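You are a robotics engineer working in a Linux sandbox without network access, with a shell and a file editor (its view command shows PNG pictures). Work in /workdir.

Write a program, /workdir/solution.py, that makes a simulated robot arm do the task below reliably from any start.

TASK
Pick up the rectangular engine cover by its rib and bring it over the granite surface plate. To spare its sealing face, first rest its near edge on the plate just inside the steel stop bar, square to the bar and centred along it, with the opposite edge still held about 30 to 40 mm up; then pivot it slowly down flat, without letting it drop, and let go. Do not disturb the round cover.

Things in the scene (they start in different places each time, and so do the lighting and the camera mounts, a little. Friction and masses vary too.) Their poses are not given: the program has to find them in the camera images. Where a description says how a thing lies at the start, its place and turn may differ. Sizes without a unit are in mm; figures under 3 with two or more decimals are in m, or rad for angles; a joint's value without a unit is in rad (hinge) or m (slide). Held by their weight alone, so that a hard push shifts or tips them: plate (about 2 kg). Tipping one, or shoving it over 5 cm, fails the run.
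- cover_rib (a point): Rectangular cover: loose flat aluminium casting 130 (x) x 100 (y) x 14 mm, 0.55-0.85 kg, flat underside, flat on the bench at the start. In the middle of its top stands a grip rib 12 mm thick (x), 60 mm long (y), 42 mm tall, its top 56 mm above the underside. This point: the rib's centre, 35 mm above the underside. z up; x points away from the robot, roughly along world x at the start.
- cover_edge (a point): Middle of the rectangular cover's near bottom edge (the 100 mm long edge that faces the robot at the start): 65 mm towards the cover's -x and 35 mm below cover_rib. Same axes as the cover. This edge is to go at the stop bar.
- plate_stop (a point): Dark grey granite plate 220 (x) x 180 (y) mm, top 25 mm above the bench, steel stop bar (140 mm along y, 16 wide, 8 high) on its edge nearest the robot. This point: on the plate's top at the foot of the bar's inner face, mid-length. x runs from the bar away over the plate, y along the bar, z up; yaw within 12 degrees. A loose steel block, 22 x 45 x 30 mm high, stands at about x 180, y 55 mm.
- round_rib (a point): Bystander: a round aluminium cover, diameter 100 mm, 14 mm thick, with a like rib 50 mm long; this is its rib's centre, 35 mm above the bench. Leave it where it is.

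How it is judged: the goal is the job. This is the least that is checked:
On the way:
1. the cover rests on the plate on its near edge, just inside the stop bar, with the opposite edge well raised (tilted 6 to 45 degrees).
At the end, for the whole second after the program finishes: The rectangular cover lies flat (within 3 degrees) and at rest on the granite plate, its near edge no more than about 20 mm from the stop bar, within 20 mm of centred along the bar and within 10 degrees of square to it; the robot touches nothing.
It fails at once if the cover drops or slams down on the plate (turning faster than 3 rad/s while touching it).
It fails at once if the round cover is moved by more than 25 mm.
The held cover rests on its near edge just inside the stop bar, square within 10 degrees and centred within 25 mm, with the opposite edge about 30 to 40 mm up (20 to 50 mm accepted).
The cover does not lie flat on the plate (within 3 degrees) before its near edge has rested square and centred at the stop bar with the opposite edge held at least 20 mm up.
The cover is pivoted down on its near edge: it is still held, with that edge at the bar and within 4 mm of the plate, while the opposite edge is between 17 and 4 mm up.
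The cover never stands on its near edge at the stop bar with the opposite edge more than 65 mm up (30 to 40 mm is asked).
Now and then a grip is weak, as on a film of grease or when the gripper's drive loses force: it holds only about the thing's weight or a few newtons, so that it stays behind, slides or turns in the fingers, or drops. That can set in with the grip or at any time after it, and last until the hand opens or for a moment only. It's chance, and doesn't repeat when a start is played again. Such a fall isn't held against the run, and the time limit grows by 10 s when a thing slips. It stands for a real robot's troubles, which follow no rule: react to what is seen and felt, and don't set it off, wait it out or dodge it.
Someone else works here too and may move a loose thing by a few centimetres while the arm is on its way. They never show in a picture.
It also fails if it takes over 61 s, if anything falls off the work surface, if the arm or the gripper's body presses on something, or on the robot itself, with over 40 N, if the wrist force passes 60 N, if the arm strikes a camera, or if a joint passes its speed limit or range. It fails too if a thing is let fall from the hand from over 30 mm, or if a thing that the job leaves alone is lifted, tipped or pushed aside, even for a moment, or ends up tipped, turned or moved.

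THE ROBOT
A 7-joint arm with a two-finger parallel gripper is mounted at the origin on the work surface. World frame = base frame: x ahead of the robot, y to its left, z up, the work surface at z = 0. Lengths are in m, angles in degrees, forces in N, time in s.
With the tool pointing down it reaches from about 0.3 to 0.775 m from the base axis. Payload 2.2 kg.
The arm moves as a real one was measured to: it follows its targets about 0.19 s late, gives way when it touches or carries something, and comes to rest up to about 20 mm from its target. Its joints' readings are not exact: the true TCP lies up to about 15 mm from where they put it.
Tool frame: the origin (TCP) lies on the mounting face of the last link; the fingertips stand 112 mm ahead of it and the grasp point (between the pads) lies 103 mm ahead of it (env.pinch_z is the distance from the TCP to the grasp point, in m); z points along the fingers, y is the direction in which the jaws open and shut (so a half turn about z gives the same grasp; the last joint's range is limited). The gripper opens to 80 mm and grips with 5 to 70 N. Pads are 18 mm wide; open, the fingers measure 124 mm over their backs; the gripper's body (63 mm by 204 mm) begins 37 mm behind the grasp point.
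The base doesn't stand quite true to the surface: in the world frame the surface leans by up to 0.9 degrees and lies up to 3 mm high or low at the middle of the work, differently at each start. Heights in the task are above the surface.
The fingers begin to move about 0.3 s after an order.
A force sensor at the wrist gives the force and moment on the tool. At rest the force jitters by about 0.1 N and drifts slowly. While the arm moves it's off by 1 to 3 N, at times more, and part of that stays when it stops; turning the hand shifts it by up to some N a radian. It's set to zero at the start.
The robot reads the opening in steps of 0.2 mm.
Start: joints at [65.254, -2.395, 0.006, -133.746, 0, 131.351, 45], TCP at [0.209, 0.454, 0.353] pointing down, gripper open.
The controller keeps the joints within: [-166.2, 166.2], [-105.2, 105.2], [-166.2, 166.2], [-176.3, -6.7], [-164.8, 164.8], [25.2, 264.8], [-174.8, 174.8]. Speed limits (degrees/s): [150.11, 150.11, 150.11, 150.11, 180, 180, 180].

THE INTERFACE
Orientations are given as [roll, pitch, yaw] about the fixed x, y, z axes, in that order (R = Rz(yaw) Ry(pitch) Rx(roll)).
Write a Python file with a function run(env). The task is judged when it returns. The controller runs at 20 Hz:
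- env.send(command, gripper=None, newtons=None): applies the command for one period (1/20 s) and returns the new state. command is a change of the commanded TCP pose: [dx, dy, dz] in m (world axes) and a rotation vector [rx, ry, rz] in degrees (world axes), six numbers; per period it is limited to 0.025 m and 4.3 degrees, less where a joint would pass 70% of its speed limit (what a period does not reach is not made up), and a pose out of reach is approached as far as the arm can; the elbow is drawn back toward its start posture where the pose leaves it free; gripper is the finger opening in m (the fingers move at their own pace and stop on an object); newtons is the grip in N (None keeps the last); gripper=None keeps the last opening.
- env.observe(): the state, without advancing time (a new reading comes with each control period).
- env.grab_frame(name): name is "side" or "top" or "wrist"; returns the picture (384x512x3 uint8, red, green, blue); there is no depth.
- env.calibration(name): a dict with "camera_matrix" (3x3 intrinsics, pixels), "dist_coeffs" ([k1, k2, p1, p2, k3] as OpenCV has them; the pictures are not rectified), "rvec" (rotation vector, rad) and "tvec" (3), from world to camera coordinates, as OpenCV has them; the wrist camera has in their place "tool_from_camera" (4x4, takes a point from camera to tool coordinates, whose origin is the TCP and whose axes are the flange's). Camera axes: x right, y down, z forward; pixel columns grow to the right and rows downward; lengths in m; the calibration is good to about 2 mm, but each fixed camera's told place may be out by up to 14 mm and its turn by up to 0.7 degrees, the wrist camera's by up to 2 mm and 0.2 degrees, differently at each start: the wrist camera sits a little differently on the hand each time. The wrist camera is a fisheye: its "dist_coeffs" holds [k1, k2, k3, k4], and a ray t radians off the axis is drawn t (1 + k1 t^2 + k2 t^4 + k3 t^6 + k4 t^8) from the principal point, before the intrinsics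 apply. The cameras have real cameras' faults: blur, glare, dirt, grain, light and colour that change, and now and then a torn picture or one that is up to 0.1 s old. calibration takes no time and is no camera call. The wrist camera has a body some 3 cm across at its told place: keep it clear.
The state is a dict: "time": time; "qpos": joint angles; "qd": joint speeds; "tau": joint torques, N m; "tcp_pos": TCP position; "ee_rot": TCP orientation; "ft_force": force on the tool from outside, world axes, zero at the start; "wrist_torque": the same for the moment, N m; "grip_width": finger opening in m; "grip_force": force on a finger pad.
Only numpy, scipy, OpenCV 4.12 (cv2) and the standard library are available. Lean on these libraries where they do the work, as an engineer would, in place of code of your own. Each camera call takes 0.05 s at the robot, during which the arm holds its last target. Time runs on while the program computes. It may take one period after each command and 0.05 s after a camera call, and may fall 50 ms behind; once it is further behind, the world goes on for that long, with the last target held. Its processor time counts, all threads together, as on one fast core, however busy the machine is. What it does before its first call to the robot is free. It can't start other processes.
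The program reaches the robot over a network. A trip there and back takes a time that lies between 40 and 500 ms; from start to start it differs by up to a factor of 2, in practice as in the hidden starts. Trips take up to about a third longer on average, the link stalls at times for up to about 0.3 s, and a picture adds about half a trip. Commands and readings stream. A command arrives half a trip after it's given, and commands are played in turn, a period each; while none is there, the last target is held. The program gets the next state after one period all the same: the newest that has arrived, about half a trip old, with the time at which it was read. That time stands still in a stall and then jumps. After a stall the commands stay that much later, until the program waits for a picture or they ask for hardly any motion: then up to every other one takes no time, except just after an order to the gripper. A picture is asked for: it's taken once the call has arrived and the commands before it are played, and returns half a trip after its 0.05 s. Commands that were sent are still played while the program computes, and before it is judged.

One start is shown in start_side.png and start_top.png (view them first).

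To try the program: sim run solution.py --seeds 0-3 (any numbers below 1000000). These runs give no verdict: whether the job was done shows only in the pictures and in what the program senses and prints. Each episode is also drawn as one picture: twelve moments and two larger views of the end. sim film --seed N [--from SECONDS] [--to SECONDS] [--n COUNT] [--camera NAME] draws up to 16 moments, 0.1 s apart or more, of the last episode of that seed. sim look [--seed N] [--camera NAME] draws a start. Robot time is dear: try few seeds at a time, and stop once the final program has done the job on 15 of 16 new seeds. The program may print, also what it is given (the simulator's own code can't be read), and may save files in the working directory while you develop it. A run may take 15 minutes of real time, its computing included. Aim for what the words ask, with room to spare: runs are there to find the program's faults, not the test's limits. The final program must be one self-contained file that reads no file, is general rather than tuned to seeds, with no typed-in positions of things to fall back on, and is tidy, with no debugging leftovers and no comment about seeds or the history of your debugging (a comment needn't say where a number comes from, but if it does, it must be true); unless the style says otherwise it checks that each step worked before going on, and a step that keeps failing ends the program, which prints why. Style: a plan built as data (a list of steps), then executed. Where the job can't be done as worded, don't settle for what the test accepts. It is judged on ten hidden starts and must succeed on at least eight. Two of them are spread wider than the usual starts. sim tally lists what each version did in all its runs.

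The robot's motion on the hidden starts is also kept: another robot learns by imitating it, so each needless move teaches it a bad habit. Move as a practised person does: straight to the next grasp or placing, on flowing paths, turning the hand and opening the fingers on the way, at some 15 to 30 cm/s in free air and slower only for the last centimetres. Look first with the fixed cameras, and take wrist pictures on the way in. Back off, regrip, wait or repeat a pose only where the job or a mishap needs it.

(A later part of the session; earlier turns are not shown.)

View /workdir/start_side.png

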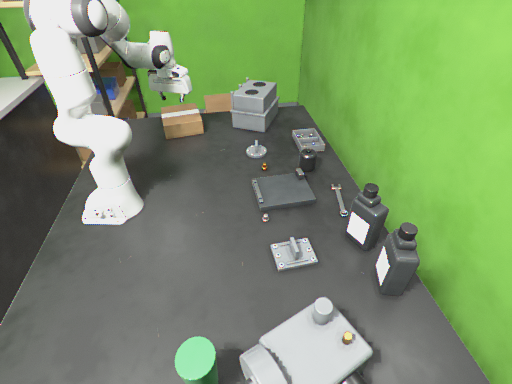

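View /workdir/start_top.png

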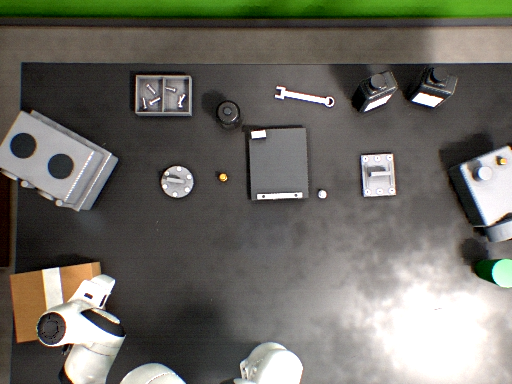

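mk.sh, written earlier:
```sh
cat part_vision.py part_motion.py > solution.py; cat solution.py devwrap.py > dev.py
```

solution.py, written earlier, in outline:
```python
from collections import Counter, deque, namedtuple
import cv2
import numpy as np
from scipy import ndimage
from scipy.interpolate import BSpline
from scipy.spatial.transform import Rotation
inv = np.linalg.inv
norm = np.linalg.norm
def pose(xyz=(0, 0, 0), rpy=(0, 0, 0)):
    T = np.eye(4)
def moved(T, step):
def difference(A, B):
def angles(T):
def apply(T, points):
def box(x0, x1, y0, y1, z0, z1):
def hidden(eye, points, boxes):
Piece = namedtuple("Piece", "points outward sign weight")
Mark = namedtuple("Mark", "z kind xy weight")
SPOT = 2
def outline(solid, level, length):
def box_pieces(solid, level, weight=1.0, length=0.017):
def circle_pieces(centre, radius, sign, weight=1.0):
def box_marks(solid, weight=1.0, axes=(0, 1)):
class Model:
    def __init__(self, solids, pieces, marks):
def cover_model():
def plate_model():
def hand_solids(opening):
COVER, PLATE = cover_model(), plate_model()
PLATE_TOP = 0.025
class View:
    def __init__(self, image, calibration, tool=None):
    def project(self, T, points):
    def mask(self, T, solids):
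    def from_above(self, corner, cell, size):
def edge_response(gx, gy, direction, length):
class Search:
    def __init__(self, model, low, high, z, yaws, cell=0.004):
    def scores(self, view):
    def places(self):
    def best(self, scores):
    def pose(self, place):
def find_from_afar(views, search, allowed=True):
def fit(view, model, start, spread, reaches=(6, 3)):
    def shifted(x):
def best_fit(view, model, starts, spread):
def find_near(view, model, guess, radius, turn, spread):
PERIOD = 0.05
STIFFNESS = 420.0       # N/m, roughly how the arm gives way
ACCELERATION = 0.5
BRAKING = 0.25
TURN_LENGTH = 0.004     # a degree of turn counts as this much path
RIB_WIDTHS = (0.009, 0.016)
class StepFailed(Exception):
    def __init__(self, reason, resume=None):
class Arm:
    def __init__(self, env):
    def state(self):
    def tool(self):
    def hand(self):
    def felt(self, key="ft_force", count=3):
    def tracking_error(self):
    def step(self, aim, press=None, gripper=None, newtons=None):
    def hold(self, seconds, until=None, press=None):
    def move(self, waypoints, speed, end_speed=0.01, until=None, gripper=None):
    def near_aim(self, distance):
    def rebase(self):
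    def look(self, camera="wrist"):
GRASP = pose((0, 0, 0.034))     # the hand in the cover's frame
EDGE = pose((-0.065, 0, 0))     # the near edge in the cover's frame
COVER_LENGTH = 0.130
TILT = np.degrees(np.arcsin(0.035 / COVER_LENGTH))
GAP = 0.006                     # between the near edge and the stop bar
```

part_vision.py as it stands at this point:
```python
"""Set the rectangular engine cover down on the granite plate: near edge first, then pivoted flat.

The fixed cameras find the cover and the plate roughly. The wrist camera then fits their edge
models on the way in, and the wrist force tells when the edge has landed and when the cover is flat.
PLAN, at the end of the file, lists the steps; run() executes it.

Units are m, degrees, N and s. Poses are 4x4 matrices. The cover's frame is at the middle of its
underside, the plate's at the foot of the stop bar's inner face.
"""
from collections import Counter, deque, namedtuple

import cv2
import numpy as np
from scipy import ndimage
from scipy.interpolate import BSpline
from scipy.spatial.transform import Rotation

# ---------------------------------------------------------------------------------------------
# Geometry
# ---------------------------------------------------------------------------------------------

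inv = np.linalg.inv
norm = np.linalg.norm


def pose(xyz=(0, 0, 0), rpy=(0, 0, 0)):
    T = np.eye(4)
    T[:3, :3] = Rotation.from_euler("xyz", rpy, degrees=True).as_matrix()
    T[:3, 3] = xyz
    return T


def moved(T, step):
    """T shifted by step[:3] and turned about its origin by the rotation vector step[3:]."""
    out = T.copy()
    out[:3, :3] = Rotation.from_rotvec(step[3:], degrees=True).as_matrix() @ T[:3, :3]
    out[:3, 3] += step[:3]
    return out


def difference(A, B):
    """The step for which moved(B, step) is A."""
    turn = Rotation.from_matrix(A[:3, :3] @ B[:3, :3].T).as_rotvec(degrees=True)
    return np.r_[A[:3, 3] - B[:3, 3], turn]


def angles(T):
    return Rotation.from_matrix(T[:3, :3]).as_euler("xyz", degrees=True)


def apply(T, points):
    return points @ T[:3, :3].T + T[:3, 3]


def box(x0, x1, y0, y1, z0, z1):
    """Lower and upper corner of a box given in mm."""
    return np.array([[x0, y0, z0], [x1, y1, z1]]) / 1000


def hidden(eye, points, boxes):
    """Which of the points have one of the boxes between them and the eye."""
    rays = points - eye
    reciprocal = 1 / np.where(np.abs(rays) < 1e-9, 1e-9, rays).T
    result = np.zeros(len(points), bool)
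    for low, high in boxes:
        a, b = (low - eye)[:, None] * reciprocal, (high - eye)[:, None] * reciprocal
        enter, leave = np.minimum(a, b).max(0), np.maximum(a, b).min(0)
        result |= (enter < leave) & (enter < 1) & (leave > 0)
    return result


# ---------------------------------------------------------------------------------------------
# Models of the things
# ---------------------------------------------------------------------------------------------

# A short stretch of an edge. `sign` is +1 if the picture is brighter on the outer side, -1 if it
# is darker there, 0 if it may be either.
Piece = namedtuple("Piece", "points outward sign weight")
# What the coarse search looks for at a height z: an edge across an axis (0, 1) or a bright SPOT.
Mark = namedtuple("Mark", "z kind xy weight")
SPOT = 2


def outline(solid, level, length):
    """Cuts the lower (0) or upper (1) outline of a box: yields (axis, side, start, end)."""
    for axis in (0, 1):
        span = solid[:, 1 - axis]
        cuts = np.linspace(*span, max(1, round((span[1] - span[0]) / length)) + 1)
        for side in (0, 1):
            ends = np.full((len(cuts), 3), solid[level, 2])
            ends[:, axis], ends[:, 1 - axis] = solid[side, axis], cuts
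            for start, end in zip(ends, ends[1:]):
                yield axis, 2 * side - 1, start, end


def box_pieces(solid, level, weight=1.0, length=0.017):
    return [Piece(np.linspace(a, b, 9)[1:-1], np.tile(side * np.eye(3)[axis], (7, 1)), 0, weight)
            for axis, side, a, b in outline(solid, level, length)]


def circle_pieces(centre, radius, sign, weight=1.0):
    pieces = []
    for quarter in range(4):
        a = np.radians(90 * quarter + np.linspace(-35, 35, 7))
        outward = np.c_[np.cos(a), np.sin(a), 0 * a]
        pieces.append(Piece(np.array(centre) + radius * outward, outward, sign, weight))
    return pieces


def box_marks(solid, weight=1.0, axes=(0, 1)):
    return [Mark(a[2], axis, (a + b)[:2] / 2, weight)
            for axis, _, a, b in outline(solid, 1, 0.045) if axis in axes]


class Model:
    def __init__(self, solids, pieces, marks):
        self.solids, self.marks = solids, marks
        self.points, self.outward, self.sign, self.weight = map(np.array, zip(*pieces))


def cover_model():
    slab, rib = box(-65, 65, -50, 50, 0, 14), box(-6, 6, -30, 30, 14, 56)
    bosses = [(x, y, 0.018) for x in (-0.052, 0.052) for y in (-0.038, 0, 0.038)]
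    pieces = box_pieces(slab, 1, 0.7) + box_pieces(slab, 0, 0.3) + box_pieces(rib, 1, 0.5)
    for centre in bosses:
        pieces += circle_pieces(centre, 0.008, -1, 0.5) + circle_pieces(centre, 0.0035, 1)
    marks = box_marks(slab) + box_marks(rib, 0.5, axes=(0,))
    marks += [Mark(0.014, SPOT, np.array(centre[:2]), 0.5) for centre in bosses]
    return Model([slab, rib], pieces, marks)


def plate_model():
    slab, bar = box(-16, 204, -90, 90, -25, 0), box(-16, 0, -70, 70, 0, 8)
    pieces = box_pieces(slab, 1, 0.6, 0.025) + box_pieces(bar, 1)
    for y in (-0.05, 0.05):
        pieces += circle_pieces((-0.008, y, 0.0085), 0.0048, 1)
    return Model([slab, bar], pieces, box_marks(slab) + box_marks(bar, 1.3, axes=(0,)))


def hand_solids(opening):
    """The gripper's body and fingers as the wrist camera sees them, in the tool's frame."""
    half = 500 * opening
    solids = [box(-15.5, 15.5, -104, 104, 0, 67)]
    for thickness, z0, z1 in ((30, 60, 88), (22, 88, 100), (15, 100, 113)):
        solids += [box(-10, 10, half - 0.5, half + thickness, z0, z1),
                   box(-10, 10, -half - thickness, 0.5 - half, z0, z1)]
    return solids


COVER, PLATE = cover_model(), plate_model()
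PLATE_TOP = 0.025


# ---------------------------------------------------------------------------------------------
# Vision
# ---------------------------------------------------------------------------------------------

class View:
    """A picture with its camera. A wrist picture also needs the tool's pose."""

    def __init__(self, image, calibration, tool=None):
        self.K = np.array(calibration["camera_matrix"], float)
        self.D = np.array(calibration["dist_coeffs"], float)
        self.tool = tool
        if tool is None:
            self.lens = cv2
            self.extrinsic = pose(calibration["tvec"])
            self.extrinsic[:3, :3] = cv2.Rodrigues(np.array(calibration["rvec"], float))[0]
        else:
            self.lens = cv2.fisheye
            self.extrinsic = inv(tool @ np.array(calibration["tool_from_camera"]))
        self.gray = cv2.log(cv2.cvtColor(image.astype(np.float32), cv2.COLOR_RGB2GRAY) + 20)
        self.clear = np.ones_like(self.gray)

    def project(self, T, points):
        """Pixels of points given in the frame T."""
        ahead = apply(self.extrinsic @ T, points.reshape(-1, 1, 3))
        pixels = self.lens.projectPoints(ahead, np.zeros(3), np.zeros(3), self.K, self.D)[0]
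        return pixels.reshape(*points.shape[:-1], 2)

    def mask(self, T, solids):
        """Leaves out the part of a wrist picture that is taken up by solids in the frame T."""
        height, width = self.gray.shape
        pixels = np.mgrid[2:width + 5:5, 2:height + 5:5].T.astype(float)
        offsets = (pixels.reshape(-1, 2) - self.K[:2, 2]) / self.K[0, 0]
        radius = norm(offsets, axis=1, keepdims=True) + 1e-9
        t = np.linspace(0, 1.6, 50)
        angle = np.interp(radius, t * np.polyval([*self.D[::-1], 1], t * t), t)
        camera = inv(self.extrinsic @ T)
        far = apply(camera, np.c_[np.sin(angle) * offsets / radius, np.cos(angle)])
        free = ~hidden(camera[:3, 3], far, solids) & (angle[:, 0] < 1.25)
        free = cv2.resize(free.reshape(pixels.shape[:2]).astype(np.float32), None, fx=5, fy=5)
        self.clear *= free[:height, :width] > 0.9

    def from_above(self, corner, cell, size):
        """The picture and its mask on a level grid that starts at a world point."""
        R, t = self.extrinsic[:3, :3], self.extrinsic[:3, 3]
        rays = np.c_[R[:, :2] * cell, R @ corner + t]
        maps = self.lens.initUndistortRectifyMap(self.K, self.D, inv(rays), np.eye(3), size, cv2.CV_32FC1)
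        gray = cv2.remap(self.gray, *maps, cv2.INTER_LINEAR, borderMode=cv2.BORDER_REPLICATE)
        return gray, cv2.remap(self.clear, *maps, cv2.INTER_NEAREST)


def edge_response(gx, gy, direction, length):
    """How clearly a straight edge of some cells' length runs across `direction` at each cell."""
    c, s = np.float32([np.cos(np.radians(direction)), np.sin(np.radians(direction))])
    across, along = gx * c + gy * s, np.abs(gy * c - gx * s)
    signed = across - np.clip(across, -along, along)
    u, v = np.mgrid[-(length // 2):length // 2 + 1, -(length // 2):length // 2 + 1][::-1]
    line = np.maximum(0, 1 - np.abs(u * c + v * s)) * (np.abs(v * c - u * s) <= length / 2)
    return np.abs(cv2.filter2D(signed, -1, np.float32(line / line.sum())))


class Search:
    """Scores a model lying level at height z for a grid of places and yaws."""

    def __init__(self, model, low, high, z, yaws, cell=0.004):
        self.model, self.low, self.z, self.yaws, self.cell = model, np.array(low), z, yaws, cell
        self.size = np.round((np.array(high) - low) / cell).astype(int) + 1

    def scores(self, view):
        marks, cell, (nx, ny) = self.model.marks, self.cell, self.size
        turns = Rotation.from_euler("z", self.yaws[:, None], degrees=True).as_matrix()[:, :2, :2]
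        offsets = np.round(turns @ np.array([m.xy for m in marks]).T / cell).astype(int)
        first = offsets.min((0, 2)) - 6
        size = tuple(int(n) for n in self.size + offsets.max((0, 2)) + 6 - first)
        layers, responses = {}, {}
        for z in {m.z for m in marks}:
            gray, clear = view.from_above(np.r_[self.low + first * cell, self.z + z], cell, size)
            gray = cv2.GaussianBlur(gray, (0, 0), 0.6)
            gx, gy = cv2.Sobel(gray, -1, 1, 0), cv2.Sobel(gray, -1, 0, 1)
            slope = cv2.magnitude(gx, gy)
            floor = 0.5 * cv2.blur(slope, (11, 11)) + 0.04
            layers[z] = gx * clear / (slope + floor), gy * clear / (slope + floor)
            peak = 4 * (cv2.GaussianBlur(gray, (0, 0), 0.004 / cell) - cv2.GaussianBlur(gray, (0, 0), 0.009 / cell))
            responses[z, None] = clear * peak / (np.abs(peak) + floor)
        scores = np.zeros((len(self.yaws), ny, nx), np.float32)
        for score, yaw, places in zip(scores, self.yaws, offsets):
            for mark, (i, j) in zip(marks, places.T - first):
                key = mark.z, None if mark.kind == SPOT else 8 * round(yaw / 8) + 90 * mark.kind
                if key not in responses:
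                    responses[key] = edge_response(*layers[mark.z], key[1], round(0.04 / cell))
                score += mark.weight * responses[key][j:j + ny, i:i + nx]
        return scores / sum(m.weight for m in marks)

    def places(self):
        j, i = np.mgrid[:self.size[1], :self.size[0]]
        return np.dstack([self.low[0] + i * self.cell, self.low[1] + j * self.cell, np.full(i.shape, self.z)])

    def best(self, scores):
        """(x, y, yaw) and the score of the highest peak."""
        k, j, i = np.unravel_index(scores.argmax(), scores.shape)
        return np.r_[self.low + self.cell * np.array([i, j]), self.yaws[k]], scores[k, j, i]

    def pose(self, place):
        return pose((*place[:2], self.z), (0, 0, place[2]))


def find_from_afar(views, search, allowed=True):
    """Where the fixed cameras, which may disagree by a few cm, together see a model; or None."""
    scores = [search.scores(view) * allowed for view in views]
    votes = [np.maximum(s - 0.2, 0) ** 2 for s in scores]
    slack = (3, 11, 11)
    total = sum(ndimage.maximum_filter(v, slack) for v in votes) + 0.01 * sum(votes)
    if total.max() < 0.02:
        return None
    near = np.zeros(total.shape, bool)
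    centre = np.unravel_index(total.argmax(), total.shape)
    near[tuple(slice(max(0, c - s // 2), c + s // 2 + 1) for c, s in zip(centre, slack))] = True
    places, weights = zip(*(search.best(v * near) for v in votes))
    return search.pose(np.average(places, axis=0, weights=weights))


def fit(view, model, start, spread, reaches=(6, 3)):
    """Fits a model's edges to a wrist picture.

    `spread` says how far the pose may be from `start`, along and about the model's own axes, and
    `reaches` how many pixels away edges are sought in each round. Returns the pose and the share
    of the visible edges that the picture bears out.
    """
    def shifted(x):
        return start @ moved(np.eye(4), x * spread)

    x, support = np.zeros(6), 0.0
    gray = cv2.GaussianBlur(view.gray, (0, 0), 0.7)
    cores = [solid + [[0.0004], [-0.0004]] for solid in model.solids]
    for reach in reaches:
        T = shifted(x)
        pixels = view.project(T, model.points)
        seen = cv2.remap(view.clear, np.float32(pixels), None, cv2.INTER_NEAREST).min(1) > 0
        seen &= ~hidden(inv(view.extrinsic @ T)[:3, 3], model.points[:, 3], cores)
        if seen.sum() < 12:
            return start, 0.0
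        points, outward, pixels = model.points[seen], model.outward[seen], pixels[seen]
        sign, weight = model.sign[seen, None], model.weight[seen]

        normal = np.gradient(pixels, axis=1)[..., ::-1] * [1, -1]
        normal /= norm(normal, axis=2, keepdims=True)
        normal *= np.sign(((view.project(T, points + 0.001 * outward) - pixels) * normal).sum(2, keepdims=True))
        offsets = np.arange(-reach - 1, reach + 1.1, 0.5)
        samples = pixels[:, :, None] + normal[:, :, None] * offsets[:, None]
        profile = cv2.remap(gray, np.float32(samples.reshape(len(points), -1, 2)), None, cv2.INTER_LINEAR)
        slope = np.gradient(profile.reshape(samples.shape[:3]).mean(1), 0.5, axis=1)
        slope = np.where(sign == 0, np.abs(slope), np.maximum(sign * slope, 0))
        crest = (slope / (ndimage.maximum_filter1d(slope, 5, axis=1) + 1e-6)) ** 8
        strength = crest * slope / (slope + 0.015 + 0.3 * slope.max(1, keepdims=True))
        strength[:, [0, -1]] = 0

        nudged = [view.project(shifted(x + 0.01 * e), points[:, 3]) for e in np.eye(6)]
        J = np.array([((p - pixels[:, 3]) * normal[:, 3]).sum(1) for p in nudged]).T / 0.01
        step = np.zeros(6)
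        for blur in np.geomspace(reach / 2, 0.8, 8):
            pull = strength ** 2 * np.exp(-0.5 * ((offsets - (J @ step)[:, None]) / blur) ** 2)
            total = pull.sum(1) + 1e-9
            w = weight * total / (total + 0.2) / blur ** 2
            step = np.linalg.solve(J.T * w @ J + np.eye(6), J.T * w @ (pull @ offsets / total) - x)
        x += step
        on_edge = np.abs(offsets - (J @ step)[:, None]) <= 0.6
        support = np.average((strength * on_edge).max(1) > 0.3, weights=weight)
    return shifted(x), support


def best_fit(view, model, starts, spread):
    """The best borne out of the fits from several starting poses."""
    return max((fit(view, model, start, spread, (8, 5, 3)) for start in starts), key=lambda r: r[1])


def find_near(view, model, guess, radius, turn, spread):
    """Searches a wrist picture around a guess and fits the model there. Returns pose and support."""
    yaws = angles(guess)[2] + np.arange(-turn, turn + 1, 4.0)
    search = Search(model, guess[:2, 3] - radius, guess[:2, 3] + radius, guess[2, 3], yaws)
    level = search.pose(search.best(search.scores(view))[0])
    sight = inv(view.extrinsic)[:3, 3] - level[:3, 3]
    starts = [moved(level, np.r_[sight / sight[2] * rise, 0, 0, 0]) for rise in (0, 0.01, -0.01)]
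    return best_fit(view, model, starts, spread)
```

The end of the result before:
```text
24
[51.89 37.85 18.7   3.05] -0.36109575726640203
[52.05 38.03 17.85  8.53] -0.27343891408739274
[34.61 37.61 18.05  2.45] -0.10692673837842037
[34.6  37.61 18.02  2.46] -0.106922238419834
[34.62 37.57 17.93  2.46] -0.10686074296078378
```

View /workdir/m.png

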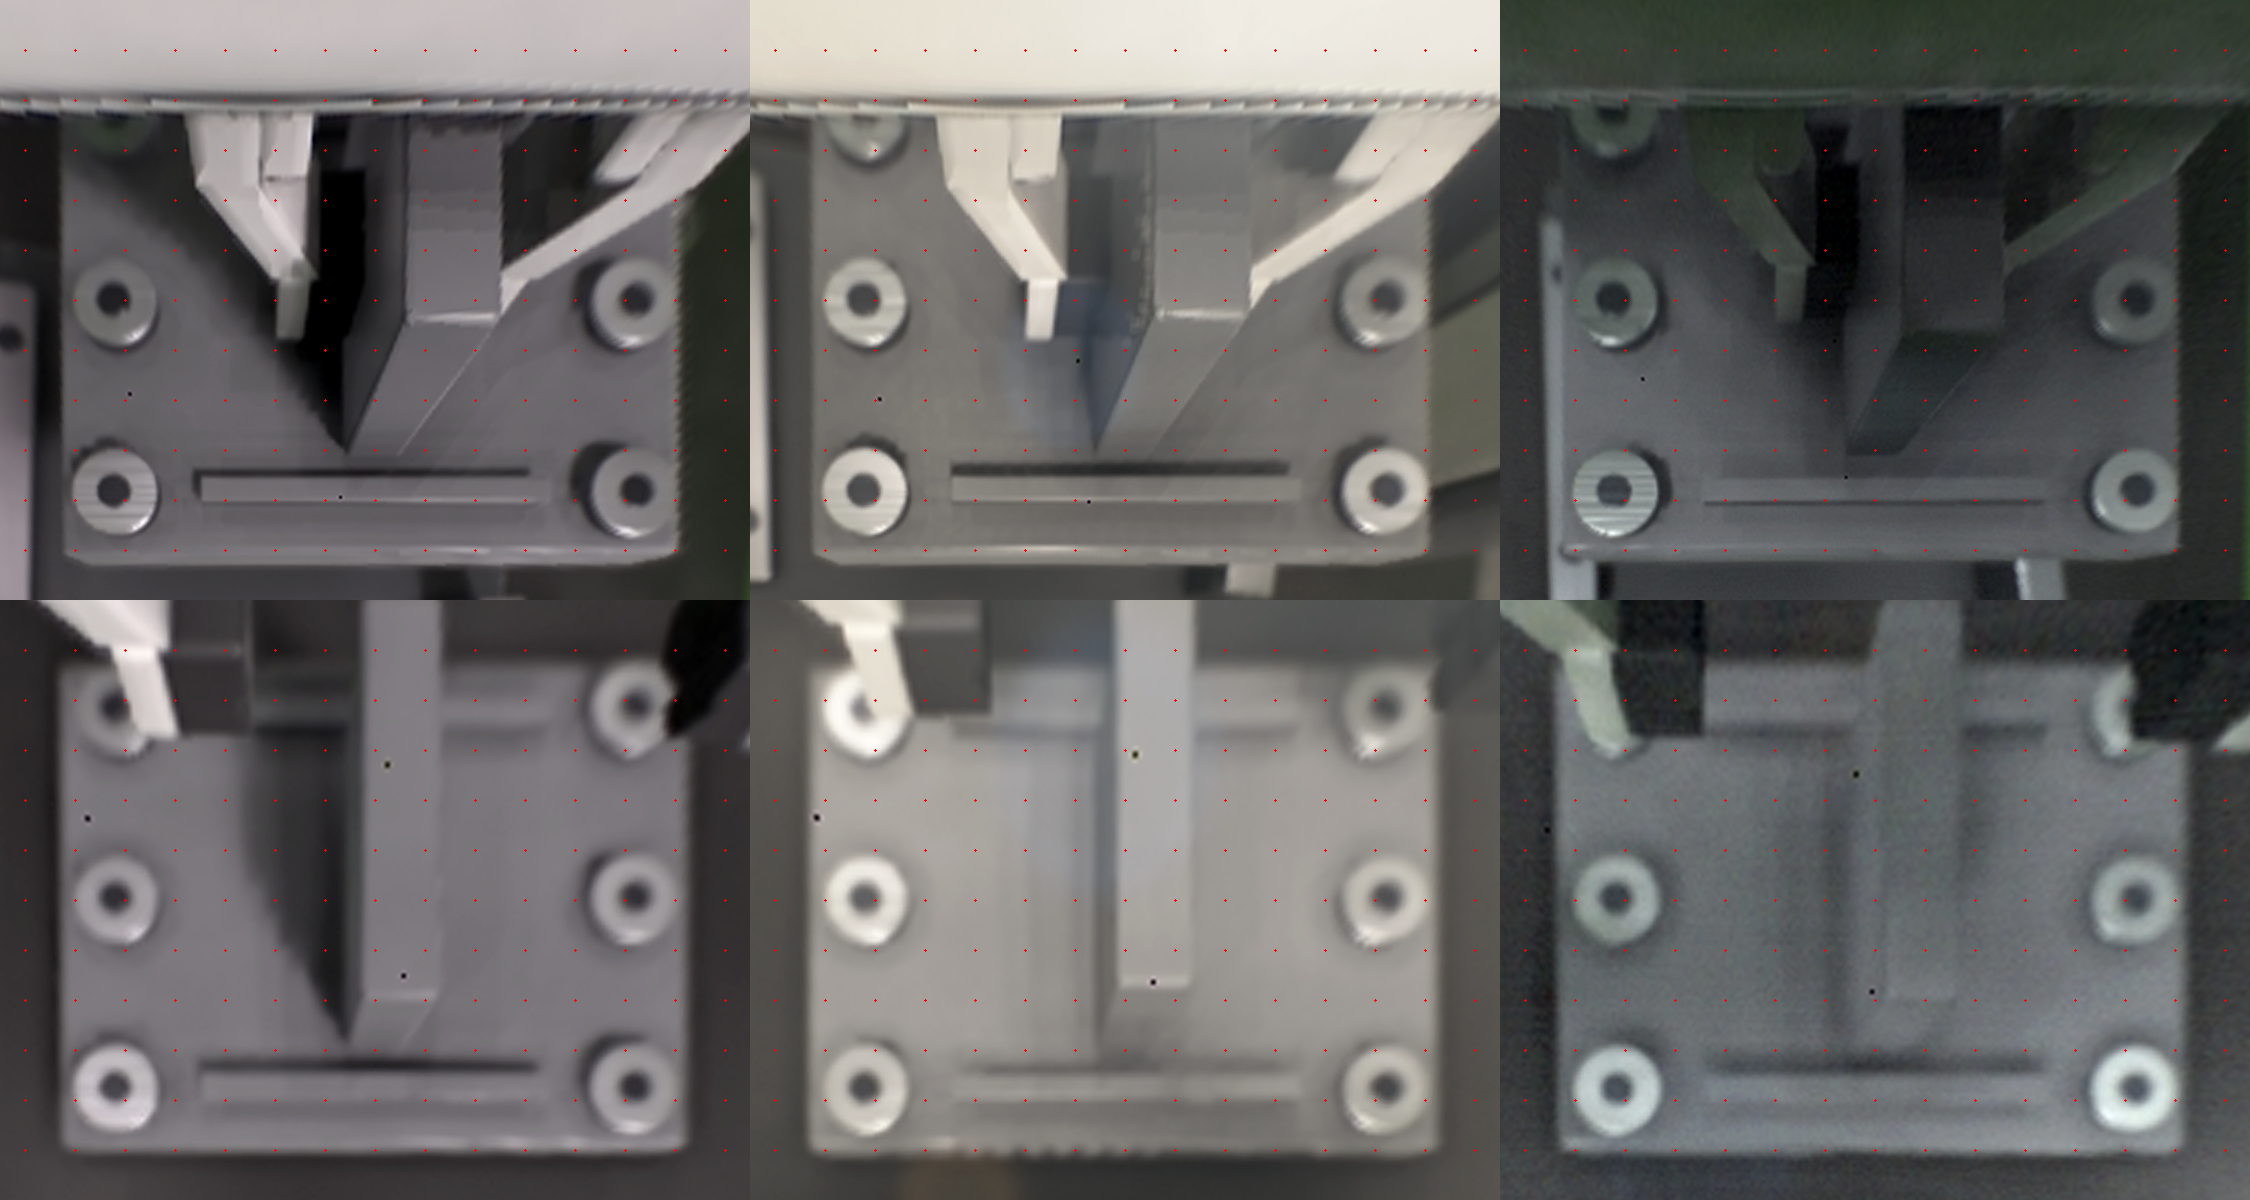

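```bash
cd /workdir; python3 - <<'E'
s=open('part_vision.py').read()
s=s.replace("box_pieces(slab, 1, 0.7) + box_pieces(slab, 0, 0.3) + box_pieces(rib, 1, 0.5)","box_pieces(slab, 1, 0.5) + box_pieces(slab, 0, 0.5) + box_pieces(rib, 1, 0.3)")
s=s.replace("circle_pieces(centre, 0.008, -1, 0.5) + circle_pieces(centre, 0.0035, 1)","circle_pieces(centre, 0.0085, -1, 0.6) + circle_pieces(centre + [0, 0, 0.0005], 0.0031, 1)")
s=s.replace("bosses = [(x, y, 0.018) for x in (-0.052, 0.052) for y in (-0.038, 0, 0.038)]","bosses = np.array([(x, y, 0.018) for x in (-0.052, 0.052) for y in (-0.038, 0, 0.038)])")
s=s.replace("Piece(np.array(centre) +","Piece(centre +").replace("np.array(centre[:2])","centre[:2]")
s=s.replace("        self.gray = cv2.log(cv2.cvtColor(image.astype(np.float32), cv2.COLOR_RGB2GRAY) + 20)\n","        self.gray = cv2.cvtColor(image.astype(np.float32), cv2.COLOR_RGB2GRAY) + 20\n")
s=s.replace("gray = cv2.GaussianBlur(gray, (0, 0), 0.6)","gray = cv2.GaussianBlur(cv2.log(gray), (0, 0), 0.6)")
s=s.replace("""        slope = np.gradient(profile.reshape(samples.shape[:3]).mean(1), 0.5, axis=1)
""","""        profile = profile.reshape(samples.shape[:3]).mean(1)
        slope = np.gradient(profile, 0.5, axis=1) / profile.mean(1, keepdims=True)
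""")
s=s.replace("slope + 0.015 + 0.3 * slope.max","slope + 0.008 + 0.4 * slope.max").replace("<= 0.6\n","<= 0.9\n").replace("max(1) > 0.3,","max(1) > 0.33,")
open('part_vision.py','w').write(s)
E
sh mk.sh; cat > t_sup.py <<'E'
from solution import *
import pickle,glob,sys
np.set_printoptions(precision=2,suppress=True,linewidth=200)
rng=np.random.default_rng(0);R={}
for f in glob.glob('data/r_*'):
    d=pickle.load(open(f,'rb'));seen={}
    for i,(n,im,a,b,_,name) in enumerate(d['pics']):
        if n!='wrist' or seen.get(name,0)>=2:continue
        seen[name]=seen.get(name,0)+1
        tool=pose(b['tcp_pos'],b['ee_rot']);v=None
        for c,m in(('C',COVER),('P',PLATE)):
            fs=[x for x in d['fits'] if x[:2]==(i,c)]
            if not fs:continue
            x=max(fs,key=lambda x:x[4])
            if v is None:v=View(im,d['cal'][n],x[5]);v.mask(x[5],hand_solids(b['grip_width']))
            held=c=='C' and name.split()[0] in('carry','line','rest');sp=IN_HAND if held else LYING
            T,su=fit(v,m,x[3],sp);key=c+('held' if held else '')
            R.setdefault(key,[]).append(su)
            if su<.65:print(f,i,name,c,round(su,2))
            for _ in range(8):
                S=T@moved(np.eye(4),rng.normal(size=6)*([0,.01,.01,15,0,0] if held else [.025,.025,.005,0,0,8]));U,s2=fit(v,m,S,sp,(8,5,3))
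                e=norm(apply(U,m.solids[0])-apply(T,m.solids[0]),axis=1).max()
                if e>.008:R.setdefault(key+'-false',[]).append(s2)
            if c=='C':v.mask(T,COVER.solids)
for k in sorted(R):print(k,len(R[k]),np.percentile(R[k],[0,5,50,95,99,100]))
E
python3 t_sup.py
```

```bash
cd /workdir; python3 show.py 280312 1.5 18 3 | cut -c1-200
```

```text
C 17 [0.73 0.78 0.96 0.99 0.99 0.99]
C-false 135 [0.15 0.23 0.36 0.55 0.63 0.65]
Cheld 17 [0.85 0.85 0.9  0.93 0.93 0.93]
Cheld-false 108 [0.22 0.28 0.44 0.6  0.63 0.63]
P 13 [0.93 0.93 0.98 1.   1.   1.  ]
P-false 97 [0.   0.08 0.41 0.78 0.93 0.95]
```

```text
 1.51 z 239 e  -83.8    8.1   13.1   -0.2   -0.2   -3.1 |tr    0.9   -0.6   -0.0 |F    0.3   -0.2   -0.9 |M    0.5   -0.2 |g   55.0    0.0 |ed -433.3  635.1  181.8   -0.2    0.1  -14.1
 1.66 z 234 e  -83.9    7.3   15.4   -0.4   -0.4   -3.1 |tr    1.2   -1.0   -0.0 |F   -0.7   -0.5   -0.4 |M    0.3    1.0 |g   55.0    0.0 |ed -388.9  630.2  176.0   -0.2    0.5  -12.9
 1.82 z 227 e  -81.5    7.1   17.8   -0.3   -0.5   -2.9 |tr    1.5   -1.5    0.0 |F    0.5    0.8   -0.9 |M    0.7    2.8 |g   55.0    0.0 |ed -350.5  627.1  169.7   -0.2    0.6  -11.8
 1.96 z 219 e  -77.3    6.8   20.8   -0.2   -0.6   -2.8 |tr    1.8   -1.9    0.0 |F   -0.8   -0.1    0.5 |M   -0.6    2.0 |g   55.0    0.0 |ed -311.8  624.6  162.0   -0.1    0.6  -10.7
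 2.11 z 209 e  -65.6    5.0   22.9   -0.1   -0.9   -2.5 |tr    2.1   -2.3    0.0 |F    0.7   -0.8   -1.0 |M   -2.2   -1.6 |g   55.0    0.0 |ed -275.3  622.4  153.1    0.1    0.8   -9.6
 2.26 z 198 e  -50.8    2.3   24.8   -0.0   -1.1   -2.1 |tr    2.4   -2.7    0.0 |F    0.4   -0.4    0.2 |M   -2.5   -2.2 |g   55.0    0.0 |ed -237.6  620.0  140.9    0.3    1.0   -8.7
 2.42 z 183 e  -31.8   -1.6   25.7   -0.2   -1.3   -1.6 |tr    2.8   -2.9    0.1 |F   -0.5    0.3    0.2 |M   -3.1   -2.4 |g   55.0    0.0 |ed -210.7  618.0  129.1    0.2    1.2   -8.0
== close in on the rib
-- pic
 2.75 z 150 e   -5.7   -3.3    5.1   -0.9   -0.6   -0.6 |tr    3.2   -3.1    0.1 |F    0.6    0.6   -1.2 |M   -1.8   -2.7 |g   55.0    0.0 |ed -171.2  615.4   94.3   -0.5    1.0   -6.8
 2.92 z 141 e  -10.0    6.1   13.4   -1.0   -0.0   -0.2 |tr    3.6   -3.0    0.2 |F    0.2    0.3   -0.6 |M    1.4    1.2 |g   55.0    0.0 |ed -168.4  616.4   82.7   -1.0    0.6   -6.6
 3.06 z 138 e  -12.3   10.2   28.2   -1.0    0.2   -0.0 |tr    4.0   -2.7    0.2 |F   -0.7   -0.0    0.9 |M    4.6    3.8 |g   55.0    0.0 |ed -167.5  617.3   80.1   -1.0    0.6   -6.6
 3.22 z 128 e   -8.5    5.5   30.9   -0.9    0.2   -0.1 |tr    4.5   -2.8    0.2 |F   -0.0   -1.0    0.4 |M    1.8   -0.5 |g   55.0    0.0 |ed -162.8  613.3   72.6   -0.9    0.6   -6.7
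 3.36 z 111 e   -4.2   -0.8   22.8   -0.8    0.2   -0.3 |tr    5.1   -3.2    0.2 |F    0.2   -0.5    0.4 |M   -2.4   -1.5 |g   55.0    0.0 |ed -157.2  608.1   59.7   -0.9    0.6   -6.8
== straddle the rib
-- pic
 3.73 z  81 e    0.7   -3.8    0.5   -0.6    0.3   -0.3 |tr    5.5   -3.3    0.2 |F   -0.4   -0.3   -0.2 |M   -0.2   -0.2 |g   55.0    0.0 |ed -151.5  603.7   22.9   -0.7    0.5   -7.0
 3.86 z  80 e    2.3   -3.1   10.1   -0.6    0.3   -0.3 |tr    5.8   -2.6    0.1 |F    0.2   -0.4    0.7 |M   -1.9   -1.6 |g   55.0    0.0 |ed -151.3  605.0   20.5   -0.6    0.5   -6.9
 4.03 z  77 e    2.3   -0.6   18.0   -0.3    0.2   -0.1 |tr    5.6   -2.3    0.1 |F    0.4   -0.5   -0.1 |M   -0.1    0.8 |g   55.0    0.0 |ed -151.7  607.0   19.6   -0.3    0.5   -6.8
 4.15 z  71 e    1.5    0.7   22.0   -0.1    0.1    0.0 |tr    5.4   -2.4    0.1 |F   -0.6   -0.1    0.3 |M   -0.0    0.6 |g   55.0    0.0 |ed -153.2  609.1   12.8   -0.0    0.6   -6.7
 4.30 z  60 e    0.2    1.1   18.6    0.0    0.1    0.1 |tr    5.2   -2.9    0.0 |F    0.6   -0.1   -0.1 |M   -1.2    1.0 |g   55.0    0.0 |ed -154.6  609.6    2.1    0.1    0.5   -6.6
 4.46 z  47 e   -1.1    0.3    9.1    0.1    0.2    0.0 |tr    5.3   -3.2   -0.0 |F   -0.2    0.4    0.2 |M   -2.4    1.1 |g   55.0    0.0 |ed -155.7  608.8   -9.8    0.1    0.5   -6.6
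== grip the rib
-- grip 0.0
 4.62 z  37 e   -2.0   -0.8   -0.5    0.1    0.2   -0.0 |tr    5.5   -3.4   -0.1 |F    0.0   -0.5   -0.3 |M   -3.0    1.7 |g   55.0    0.0 |ed -156.6  607.7  -20.0    0.1    0.4   -6.7
 4.73 z  34 e   -1.9   -0.8   -3.6    0.1    0.3   -0.1 |tr    6.0   -3.1   -0.1 |F    0.6   -0.1    0.2 |M   -3.0    1.3 |g   55.0    0.0 |ed -156.7  607.4  -25.0    0.2    0.4   -6.7
 4.92 z  34 e   -0.6    0.2   -3.1    0.3    0.2   -0.1 |tr    6.2   -2.9   -0.1 |F    0.3   -0.3   -0.1 |M   -2.3   -0.0 |g   55.0    0.0 |ed -156.6  607.5  -25.5    0.2    0.4   -6.7
 5.08 z  35 e   -0.0    0.7   -2.5    0.4    0.1   -0.1 |tr    6.4   -2.0   -0.2 |F    0.1    0.1   -0.1 |M   -3.3    1.0 |g   50.2    0.0 |ed -155.1  609.3  -24.5    0.5    0.4   -6.8
 5.20 z  35 e    0.3    1.0   -2.1    0.5    0.1   -0.1 |tr    6.5   -1.3   -0.2 |F    0.1    0.2   -0.3 |M   -2.9    0.8 |g   38.4    0.0 |ed -154.7  609.8  -24.2    0.5    0.4   -6.8
 5.36 z  36 e    0.5    1.3   -1.8    0.5    0.1   -0.1 |tr    6.4   -0.7   -0.3 |F   -0.0   -0.1    0.0 |M   -3.1    0.7 |g   22.8    0.0 |ed -154.6  610.2  -23.8    0.6    0.4   -6.8
== carry it over the plate
 5.52 z  36 e    0.7    1.3   -3.0    0.4    0.0    0.1 |tr    6.2   16.1   -0.3 |F   -0.6   -0.0   -0.1 |M   -4.9   -2.7 |g   11.6   65.0 |ed -154.5  608.4  -22.0    0.6    0.5   -6.6
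 5.67 z  36 e    0.7    1.5  -14.3    0.4   -0.0    0.3 |tr    6.1   16.5   -0.3 |F   -0.4    0.1   -0.3 |M    5.1   -3.6 |g   11.6   65.0 |ed -154.4  608.2  -22.1    0.5    0.6   -6.5
 5.83 z  36 e    0.6    4.1  -36.4    0.3   -0.1    0.4 |tr    5.9   16.7   -0.3 |F   -0.5   -0.3   -4.4 |M    4.3    6.5 |g   11.6   65.0 |ed -154.4  608.0  -22.2    0.4    0.7   -6.3
 5.97 z  38 e    0.2   16.0  -65.5    0.3    0.0    0.4 |tr    5.8   17.0   -0.3 |F   -0.3    0.1   -6.8 |M   -4.4    4.0 |g   11.6   65.0 |ed -153.5  608.1  -21.6    0.4    0.8   -6.2
 6.12 z  46 e   -1.7   46.7  -73.1    0.6    0.5    0.2 |tr    5.7   17.4   -0.2 |F   -0.4   -0.1   -7.5 |M   -3.1    5.0 |g   11.6   65.0 |ed -151.4  608.8  -15.8    0.6    1.1   -6.1
 6.28 z  71 e   -2.0   81.1  -50.7    0.8    1.2   -0.3 |tr    5.6   17.9   -0.2 |F   -0.2   -0.7   -7.5 |M    5.7   10.0 |g   11.6   65.0 |ed -148.6  609.3   -0.2    0.7    1.2   -6.1
 6.42 z 103 e    0.7  106.0  -20.4    1.2    1.3   -1.1 |tr    5.5   18.3   -0.2 |F    0.4    1.5   -5.1 |M   24.5    4.9 |g   11.6   65.0 |ed -140.2  605.2   33.2    0.9    1.6   -6.5
 6.58 z 122 e    2.0  110.8   -2.7    1.3    1.7   -1.5 |tr    5.3   19.5   -0.2 |F    1.0    0.9   -5.6 |M   12.0    3.6 |g   11.6   65.0 |ed -129.0  583.2   58.1    1.2    2.3   -6.6
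 6.72 z 125 e    0.9  104.0   -1.4    0.7    2.8   -1.8 |tr    5.1   19.6   -0.2 |F    1.0    1.1   -6.1 |M   -6.1    9.0 |g   11.6   65.0 |ed -119.5  545.6   65.5    0.5    2.2   -6.6
 6.88 z 124 e    0.2   99.6   -4.5    0.5    3.3   -1.9 |tr    4.9   19.5   -0.3 |F    0.8   -0.7   -4.6 |M   -4.9   10.2 |g   11.6   65.0 |ed -110.6  511.3   64.6    0.1    2.4   -6.4
 7.03 z 125 e   -1.0   98.9   -5.6    0.5    3.4   -1.9 |tr    4.7   19.7   -0.3 |F    0.5    1.0   -6.4 |M    0.8   14.2 |g   11.6   65.0 |ed  -98.4  466.1   63.4   -0.1    3.2   -5.9
 7.16 z 126 e   -2.6  103.1   -6.0    0.6    3.5   -1.9 |tr    4.5   20.3   -0.4 |F    0.6   -0.1   -5.3 |M    3.6   19.0 |g   11.6   65.0 |ed  -89.0  431.4   64.0    0.0    4.0   -5.5
 7.31 z 128 e   -3.6  102.5   -5.6    0.6    3.5   -1.8 |tr    4.4   20.8   -0.4 |F    0.1    0.0   -5.7 |M    4.4   22.1 |g   11.6   65.0 |ed  -79.2  396.1   65.1    0.1    4.8   -5.1
 7.47 z 131 e   -4.2   99.3   -4.4    0.6    3.4   -1.7 |tr    4.3   21.3   -0.5 |F    0.4   -0.2   -5.9 |M    3.7   27.3 |g   11.6   65.0 |ed  -70.2  364.1   66.6    0.1    5.6   -4.7
 7.61 z 134 e   -5.3  100.1   -3.2    0.4    3.5   -1.6 |tr    4.2   21.6   -0.5 |F    0.6   -0.4   -4.5 |M    4.9   31.3 |g   11.6   65.0 |ed  -58.9  323.8   68.7   -0.0    6.6   -4.1
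 7.76 z 136 e   -6.3   99.0   -1.9    0.2    3.5   -1.4 |tr    4.2   21.7   -0.6 |F   -1.5    0.0   -6.5 |M    4.8   35.3 |g   11.6   65.0 |ed  -48.8  287.5   70.5   -0.2    7.5   -3.5
 7.92 z 139 e   -7.3   95.9   -0.6    0.0    3.4   -1.3 |tr    4.1   21.6   -0.6 |F   -0.1   -0.5   -5.7 |M    5.5   38.4 |g   11.6   65.0 |ed  -38.8  251.2   71.9   -0.5    8.4   -2.9
 8.07 z 141 e  -10.6   94.9    0.7    0.0    3.5   -1.3 |tr    4.1   21.3   -0.7 |F   -0.6    0.5   -4.9 |M    6.1   41.0 |g   11.6   65.0 |ed  -30.3  215.1   72.9   -0.5    9.2   -2.5
 8.21 z 143 e  -15.6   93.4    2.6    0.1    3.5   -1.3 |tr    4.2   20.9   -0.7 |F   -0.7   -0.2   -6.5 |M    6.0   49.6 |g   11.6   65.0 |ed  -24.5  180.7   73.9   -0.5   10.0   -2.2
 8.38 z 147 e  -19.5   81.9    7.5    0.2    3.3   -1.1 |tr    4.4   20.2   -0.8 |F   -0.7    0.1   -6.2 |M    6.9   56.1 |g   11.6   65.0 |ed  -19.2  145.1   76.5   -0.4   10.7   -1.8
 8.52 z 150 e  -20.2   72.0   11.6    0.2    3.1   -1.0 |tr    4.7   18.8   -0.8 |F   -0.3   -0.8   -5.3 |M    3.4   57.1 |g   11.6   65.0 |ed  -11.7  111.2   79.5   -0.3   11.5   -1.4
 8.66 z 150 e  -19.3   58.9   13.0    0.2    2.7   -0.8 |tr    5.1   16.8   -0.9 |F    0.6   -0.0   -6.3 |M    0.3   59.8 |g   11.6   65.0 |ed   -4.3   84.4   79.8   -0.2   12.2   -1.1
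 8.82 z 146 e  -16.9   41.3   11.6    0.2    2.4   -0.6 |tr    5.7   14.4   -1.0 |F   -0.2   -0.9   -5.8 |M   -0.6   64.0 |g   11.6   65.0 |ed    5.6   51.8   76.7   -0.2   12.9   -0.7
== line up with the bar
-- pic
 9.30 z 131 e   -5.2    0.9   -0.8    0.1    1.3    0.1 |tr    6.6   12.7   -1.1 |F    0.2   -0.9   -6.2 |M   -2.6   68.5 |g   11.6   65.0 |ed   29.1   22.9   65.2    0.0   14.1    0.9
 9.46 z 129 e    3.9    3.1    2.5    0.2    1.2    0.4 |tr    8.0   13.0   -1.3 |F    0.2   -0.2   -5.5 |M    3.3   70.9 |g   11.6   65.0 |ed   32.6   17.3   61.1    0.1   14.3    0.9
 9.60 z 129 e   11.8    7.3    8.9    0.3    0.9    0.6 |tr    8.6   13.5   -1.5 |F    0.1    0.0   -5.8 |M   12.2   69.1 |g   11.6   65.0 |ed   34.1   17.6   60.5    0.1   14.5    0.9
 9.76 z 127 e   16.8    6.6   15.1    0.3    0.5    0.6 |tr    8.5   13.7   -1.6 |F    0.2   -0.1   -5.6 |M    8.4   65.3 |g   11.6   65.0 |ed   34.6   17.2   60.2    0.2   14.7    0.9
 9.91 z 122 e   16.7    3.3   19.0    0.2    0.4    0.5 |tr    7.7   13.3   -1.7 |F    0.1   -1.0   -6.1 |M    4.7   75.4 |g   11.6   65.0 |ed   32.2    9.0   54.9    0.2   15.2    0.5
10.07 z 115 e   13.6    0.1   20.4    0.2    0.3    0.3 |tr    6.4   12.6   -1.8 |F    0.1   -0.5   -5.1 |M    6.1   72.7 |g   11.6   65.0 |ed   27.8    3.8   49.0    0.2   15.2    0.3
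10.21 z 107 e    8.3   -2.2   15.5    0.2    0.3    0.2 |tr    4.9   11.6   -1.9 |F   -0.1   -0.4   -5.7 |M    5.7   75.0 |g   11.6   65.0 |ed   22.0   -0.0   40.5    0.2   15.3    0.2
== rest the near edge
-- pic
10.74 z  86 e    0.7   -2.8   -2.3    0.3    0.2    0.1 |tr    4.7   12.0   -1.9 |F    0.2    0.3   -6.2 |M    8.8   75.3 |g   11.6   65.0 |ed   16.2   -7.2   19.3    0.4   15.5    0.0
10.89 z  86 e    2.5   -3.6    0.6    0.3    0.1    0.1 |tr    4.9   13.1   -2.0 |F    0.2   -0.4   -5.7 |M    7.1   76.5 |g   11.6   65.0 |ed   16.6   -6.9   19.4    0.4   15.6    0.0
11.04 z  87 e    4.4   -3.7    3.7    0.3   -0.1    0.2 |tr    4.6   13.8   -2.0 |F    0.3   -0.2   -5.6 |M    7.8   74.4 |g   11.6   65.0 |ed   17.2   -6.3   19.5    0.4   15.7    0.1
11.20 z  85 e    4.8   -3.0    5.3    0.3   -0.2    0.2 |tr    4.0   14.1   -2.0 |F    0.2    0.2   -5.3 |M    7.8   74.2 |g   11.6   65.0 |ed   17.0   -5.1   18.8    0.4   15.8    0.2
11.34 z  83 e    3.7   -2.0    6.0    0.2   -0.2    0.3 |tr    3.3   14.0   -1.9 |F   -0.1   -0.2   -6.1 |M    8.3   75.3 |g   11.6   65.0 |ed   15.0   -3.7   16.3    0.4   15.8    0.2
11.49 z  80 e    1.9   -1.0    6.3    0.2   -0.2    0.3 |tr    2.7   13.8   -1.9 |F   -0.1   -0.3   -6.3 |M    9.0   76.8 |g   11.6   65.0 |ed   12.4   -2.7   13.7    0.3   15.8    0.2
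11.64 z  77 e    0.2   -0.3    6.9    0.2   -0.1    0.2 |tr    2.5   13.5   -1.8 |F   -0.1    0.4   -6.2 |M    9.4   76.8 |g   11.6   65.0 |ed    9.9   -1.9   11.1    0.3   15.7    0.2
11.79 z  75 e   -0.9    0.1    7.5    0.2   -0.1    0.2 |tr    2.8   13.1   -1.8 |F    0.3    0.1   -5.3 |M    8.9   76.0 |g   11.6   65.0 |ed    7.7   -1.3    8.5    0.3   15.7    0.2
11.94 z  71 e   -1.2    0.2    7.5    0.2   -0.1    0.2 |tr    3.3   12.5   -1.8 |F    0.3   -0.3   -5.5 |M    8.8   75.6 |g   11.6   65.0 |ed    6.5   -1.0    5.4    0.2   15.7    0.2
12.09 z  70 e   -0.7   -0.1    9.2    0.1   -0.2    0.2 |tr    3.8   12.0   -1.8 |F   -0.5    0.1   -0.9 |M   14.7   93.9 |g   11.6   65.1 |ed    6.5   -0.8    2.6    0.2   15.8    0.2
12.24 z  70 e   -0.5   -0.1    9.2    0.1   -0.3    0.2 |tr    4.2   10.9   -1.7 |F   -0.7    0.2   -0.8 |M   16.7  101.4 |g   11.6   65.1 |ed    6.8   -0.9    2.7    0.1   15.9    0.2
12.40 z  70 e   -0.5   -0.1    9.0    0.0   -0.3    0.2 |tr    4.4    9.6   -1.6 |F   -1.0    0.3    1.1 |M   22.3  109.3 |g   11.6   65.2 |ed    7.0   -0.9    2.4    0.1   15.9    0.2
== pivot it down
-- pic
13.13 z  70 e   -0.8    0.1    1.0   -0.1   -1.0    0.0 |tr    5.0   -0.2   -1.3 |F   -1.1    0.3    1.8 |M   26.4  101.5 |g   11.6   65.2 |ed    4.5   -1.5   -0.5    0.3   15.5    0.4
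13.28 z  70 e   -1.5    0.3    2.1   -0.4   -2.1    0.1 |tr    5.0    0.3   -1.3 |F   -0.5    0.8    2.0 |M   33.7   90.7 |g   11.6   65.2 |ed    4.5   -1.6   -0.5    0.3   15.5    0.5
13.43 z  70 e   -2.1    0.6    3.1   -0.6   -3.0    0.3 |tr    5.1    0.9   -1.2 |F   -0.3   -0.4    1.7 |M   25.9   81.3 |g   11.6   65.2 |ed    4.5   -1.7   -0.4    0.1   15.4    0.6
13.58 z  69 e   -2.5    0.9    3.9   -0.7   -3.6    0.4 |tr    5.3    1.5   -0.8 |F   -0.1   -1.5    0.5 |M   -1.0   66.0 |g   11.6   65.1 |ed    4.5   -1.5   -0.4    0.0   15.3    0.7
13.73 z  68 e   -2.5    0.7    3.9   -0.4   -3.5    0.4 |tr    5.7    1.7   -0.3 |F    0.8   -0.3   -0.1 |M    2.8   52.4 |g   11.6   65.1 |ed    4.3   -1.5   -0.2    0.2   14.3    0.7
13.88 z  67 e   -2.1    0.5    3.4   -0.1   -3.0    0.4 |tr    6.1    1.2    0.3 |F    0.8   -0.2   -0.4 |M   -7.9   51.9 |g   11.6   65.1 |ed    4.2   -1.5   -0.1    0.5   12.8    0.7
14.03 z  65 e   -1.7    0.3    2.8    0.1   -2.4    0.3 |tr    6.4    0.4    0.6 |F    0.3   -0.7   -0.1 |M   -9.4   60.2 |g   11.6   65.1 |ed    4.2   -1.5   -0.1    0.6   11.1    0.6
14.17 z  63 e   -1.5    0.2    2.5    0.1   -2.1    0.3 |tr    6.6   -0.2    0.9 |F    0.9   -0.6    1.3 |M   -6.3   65.1 |g   11.6   65.1 |ed    4.2   -1.6   -0.2    0.6    9.5    0.6
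14.32 z  62 e   -1.3    0.1    2.3    0.0   -1.9    0.2 |tr    6.8   -0.3    0.9 |F    0.0    0.3    1.6 |M   -2.1   69.8 |g   11.6   65.2 |ed    4.2   -1.6   -0.2    0.5    8.2    0.5
14.48 z  61 e   -1.2   -0.0    2.2    0.0   -1.7    0.1 |tr    6.8   -0.1    1.0 |F   -0.4   -0.7    1.3 |M   -0.3   65.9 |g   11.6   65.2 |ed    4.2   -1.7   -0.1    0.4    7.0    0.5
14.63 z  60 e   -1.2   -0.1    2.1    0.0   -1.5    0.0 |tr    6.9    0.1    1.0 |F   -0.2   -0.4    1.4 |M    0.3   65.7 |g   11.6   65.2 |ed    4.2   -1.7   -0.1    0.3    6.0    0.4
14.78 z  59 e   -1.1   -0.2    2.0    0.0   -1.4    0.0 |tr    7.0    0.4    1.0 |F   -0.7   -0.4    1.2 |M    1.5   65.2 |g   11.6   65.2 |ed    4.1   -1.8    0.0    0.3    5.0    0.4
14.93 z  58 e   -1.0   -0.2    1.9    0.0   -1.2    0.0 |tr    7.1    0.5    1.0 |F   -1.0   -0.6    0.7 |M    1.6   65.0 |g   11.6   65.2 |ed    4.1   -1.8    0.0    0.3    4.2    0.4
15.07 z  57 e   -1.0   -0.3    1.8    0.0   -1.1    0.0 |tr    7.2    0.6    1.0 |F   -1.0   -0.3    1.3 |M    1.2   65.2 |g   11.6   65.2 |ed    4.1   -1.8    0.1    0.3    3.3    0.4
15.22 z  56 e   -0.8   -0.3    1.5    0.1   -0.8    0.0 |tr    7.4    0.7    1.0 |F   -0.7   -0.7    1.2 |M    4.2   68.9 |g   11.6   65.2 |ed    4.1   -1.9    0.1    0.2    2.5    0.4
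15.38 z  56 e   -0.8   -0.3    1.4    0.1   -0.7    0.0 |tr    7.5    0.9    1.0 |F   -1.0   -0.3    1.2 |M    5.0   69.9 |g   11.6   65.2 |ed    4.1   -1.9    0.1    0.2    1.8    0.4
15.53 z  55 e   -0.7   -0.4    1.3    0.1   -0.6   -0.0 |tr    7.6    1.2    0.9 |F   -1.4   -0.7    1.4 |M    5.9   70.3 |g   11.6   65.2 |ed    4.1   -1.9    0.2    0.2    1.3    0.4
15.68 z  54 e   -0.8   -0.4    1.4    0.0   -0.6   -0.0 |tr    7.7    1.5    0.9 |F   -1.0   -0.5    1.2 |M    6.5   72.4 |g   11.6   65.2 |ed    4.0   -2.0    0.2    0.1    0.8    0.4
15.81 z  54 e   -0.7   -0.3    1.7    0.0   -0.7   -0.0 |tr    7.8    1.9    0.8 |F   -1.5   -0.4    1.1 |M   12.3   62.9 |g   11.6   65.1 |ed    4.1   -1.9    0.4    0.1    0.4    0.4
15.97 z  54 e    0.1    0.1    2.2   -0.0   -0.9   -0.1 |tr    7.9    2.1    0.8 |F   -1.3   -0.4    1.1 |M   10.7   39.1 |g   11.6   65.0 |ed    4.7   -1.4    0.7    0.1    0.1    0.3
== let go
-- grip 0.045
16.12 z  54 e    1.0    0.3    0.0    0.0    0.2   -0.0 |tr    7.7    0.0    1.7 |F   -1.5   -0.2    1.2 |M   13.1   21.8 |g   11.6   65.0 |ed    5.4   -1.0    0.9    0.1   -0.1    0.3
16.27 z  54 e    2.0    0.3    0.0    0.0    0.4   -0.0 |tr    7.4    0.0    1.6 |F   -1.1   -0.4    1.0 |M   16.3   10.9 |g   11.6   65.0 |ed    6.4   -0.6    1.2    0.1   -0.3    0.3
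16.43 z  54 e    2.6    0.3   -0.0   -0.0    0.4   -0.0 |tr    6.8    0.0    1.5 |F    0.1   -0.1   -0.1 |M   -1.4    4.7 |g   13.3    0.0 |ed    7.2   -0.5    1.2    0.1   -0.3    0.3
16.58 z  53 e    2.5    0.5   -0.9   -0.1    0.5   -0.0 |tr    6.1    0.1    1.4 |F    0.1    0.1    0.1 |M   -2.3    0.1 |g   26.6    0.0 |ed    7.2   -0.5    0.7    0.0   -0.4    0.3
== withdraw and check
16.73 z  53 e    2.2    0.6   -9.0   -0.0    0.5   -0.0 |tr    5.4    0.3    1.2 |F   -0.1   -0.2   -0.2 |M   -2.6    0.4 |g   40.6    0.0 |ed    6.8   -0.4   -0.1   -0.0   -0.5    0.3
16.79 z  53 e    2.2    0.6  -27.8   -0.0    0.5   -0.0 |tr    4.9    0.5    1.1 |F    0.2   -0.1   -0.1 |M   -1.8    0.0 |g   43.9    0.0 |ed    6.8   -0.4   -0.2   -0.0   -0.5    0.3
17.02 z  54 e    3.6    0.0  -47.2   -0.1    0.4    0.0 |tr    4.7    0.6    1.1 |F    0.4   -0.1   -0.6 |M   -2.2    2.1 |g   45.0    0.0 |ed    7.5   -0.5    0.4   -0.0   -0.4    0.3
17.17 z  59 e    5.6   -0.8  -58.3   -0.3    0.0    0.0 |tr    4.2    1.2    1.0 |F   -0.9   -0.2   -0.9 |M   -1.5    1.6 |g   45.0    0.0 |ed   10.1   -1.1    3.7   -0.1    0.0    0.3
17.32 z  74 e    7.8   -1.6  -53.4   -0.3   -0.2    0.0 |tr    3.4    2.0    1.0 |F    0.1    0.7   -0.4 |M   -2.0    2.7 |g   45.0    0.0 |ed   12.2   -1.6   13.0   -0.2    0.2    0.3
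17.48 z  96 e    9.6   -2.2  -36.4   -0.4   -0.3    0.0 |tr    2.1    3.0    1.0 |F    0.0   -1.1   -0.8 |M   -1.3    2.2 |g   45.0    0.0 |ed   14.6   -2.1   34.7   -0.2    0.4    0.3
17.63 z 116 e   10.4   -2.4  -18.1   -0.3   -0.4    0.0 |tr    0.3    4.5    1.1 |F   -0.1   -0.5    1.0 |M   -2.0    1.9 |g   45.0    0.0 |ed   16.0   -2.3   55.8   -0.2    0.5    0.3
17.78 z 127 e   10.3   -2.3   -7.5   -0.3   -0.3   -0.0 |tr   -2.2    6.4    1.2 |F   -0.6    0.0    0.2 |M   -2.4    1.8 |g   45.0    0.0 |ed   16.2   -2.3   69.5   -0.1    0.5    0.3
2 reach over C 0.90 [571.1 363.4   2.7] [ -0.0  -0.5 -15.6] inhand [  19.1   -4.3 -152.1] [0.5 0.5 0.2]
3 close in o C 0.85 [567.4 365.1   3.5] [  0.1  -0.7 -15.7] inhand [ -4.1   5.8 -81.2] [ 0.9 -0.2  0.3]
4 carry it o C 0.76 [ 647.4 -255.0  107.6] [ -0.1 -14.3  -8.9] inhand [ -0.3  -1.8 -26.0] [ 0.0 -0.1  0.1]
4 carry it o P 0.97 [ 552.8 -263.1   26.2] [-0.1 -0.2 -9.8]
5 line up wi C 0.74 [ 625.7 -278.1   64.3] [  0.1 -15.7  -9.6] inhand [ -0.3  -1.7 -26.0] [ 0.1 -0.3  0.3]
5 line up wi P 0.89 [ 548.5 -256.9   24.1] [-0.2 -0.3 -9.7]
6 rest the n C 0.54 [ 615.9 -268.4   45.4] [ -1.7 -15.6  -9.5] inhand [ -1.1  -1.2 -24.8] [-1.4  0.3  0.0]
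7 rest the n C 0.62 [ 616.5 -268.6   44.5] [  0.0 -15.9  -9.0] inhand [ -0.8  -1.3 -25.8] [ 0.5 -0.0  0.5]
7 rest the n P 0.93 [ 550.6 -256.6   27.2] [-0.2 -0.4 -9.4]
8 withdraw a C 0.84 [ 619.9 -268.9   29.9] [-0.3 -0.2 -9.6] inhand [  -7.8   -0.1 -102.8] [0.4 0.2 0.1]
8 withdraw a P 1.00 [ 547.6 -257.5   29.5] [-0.2 -0.2 -9.8]
```

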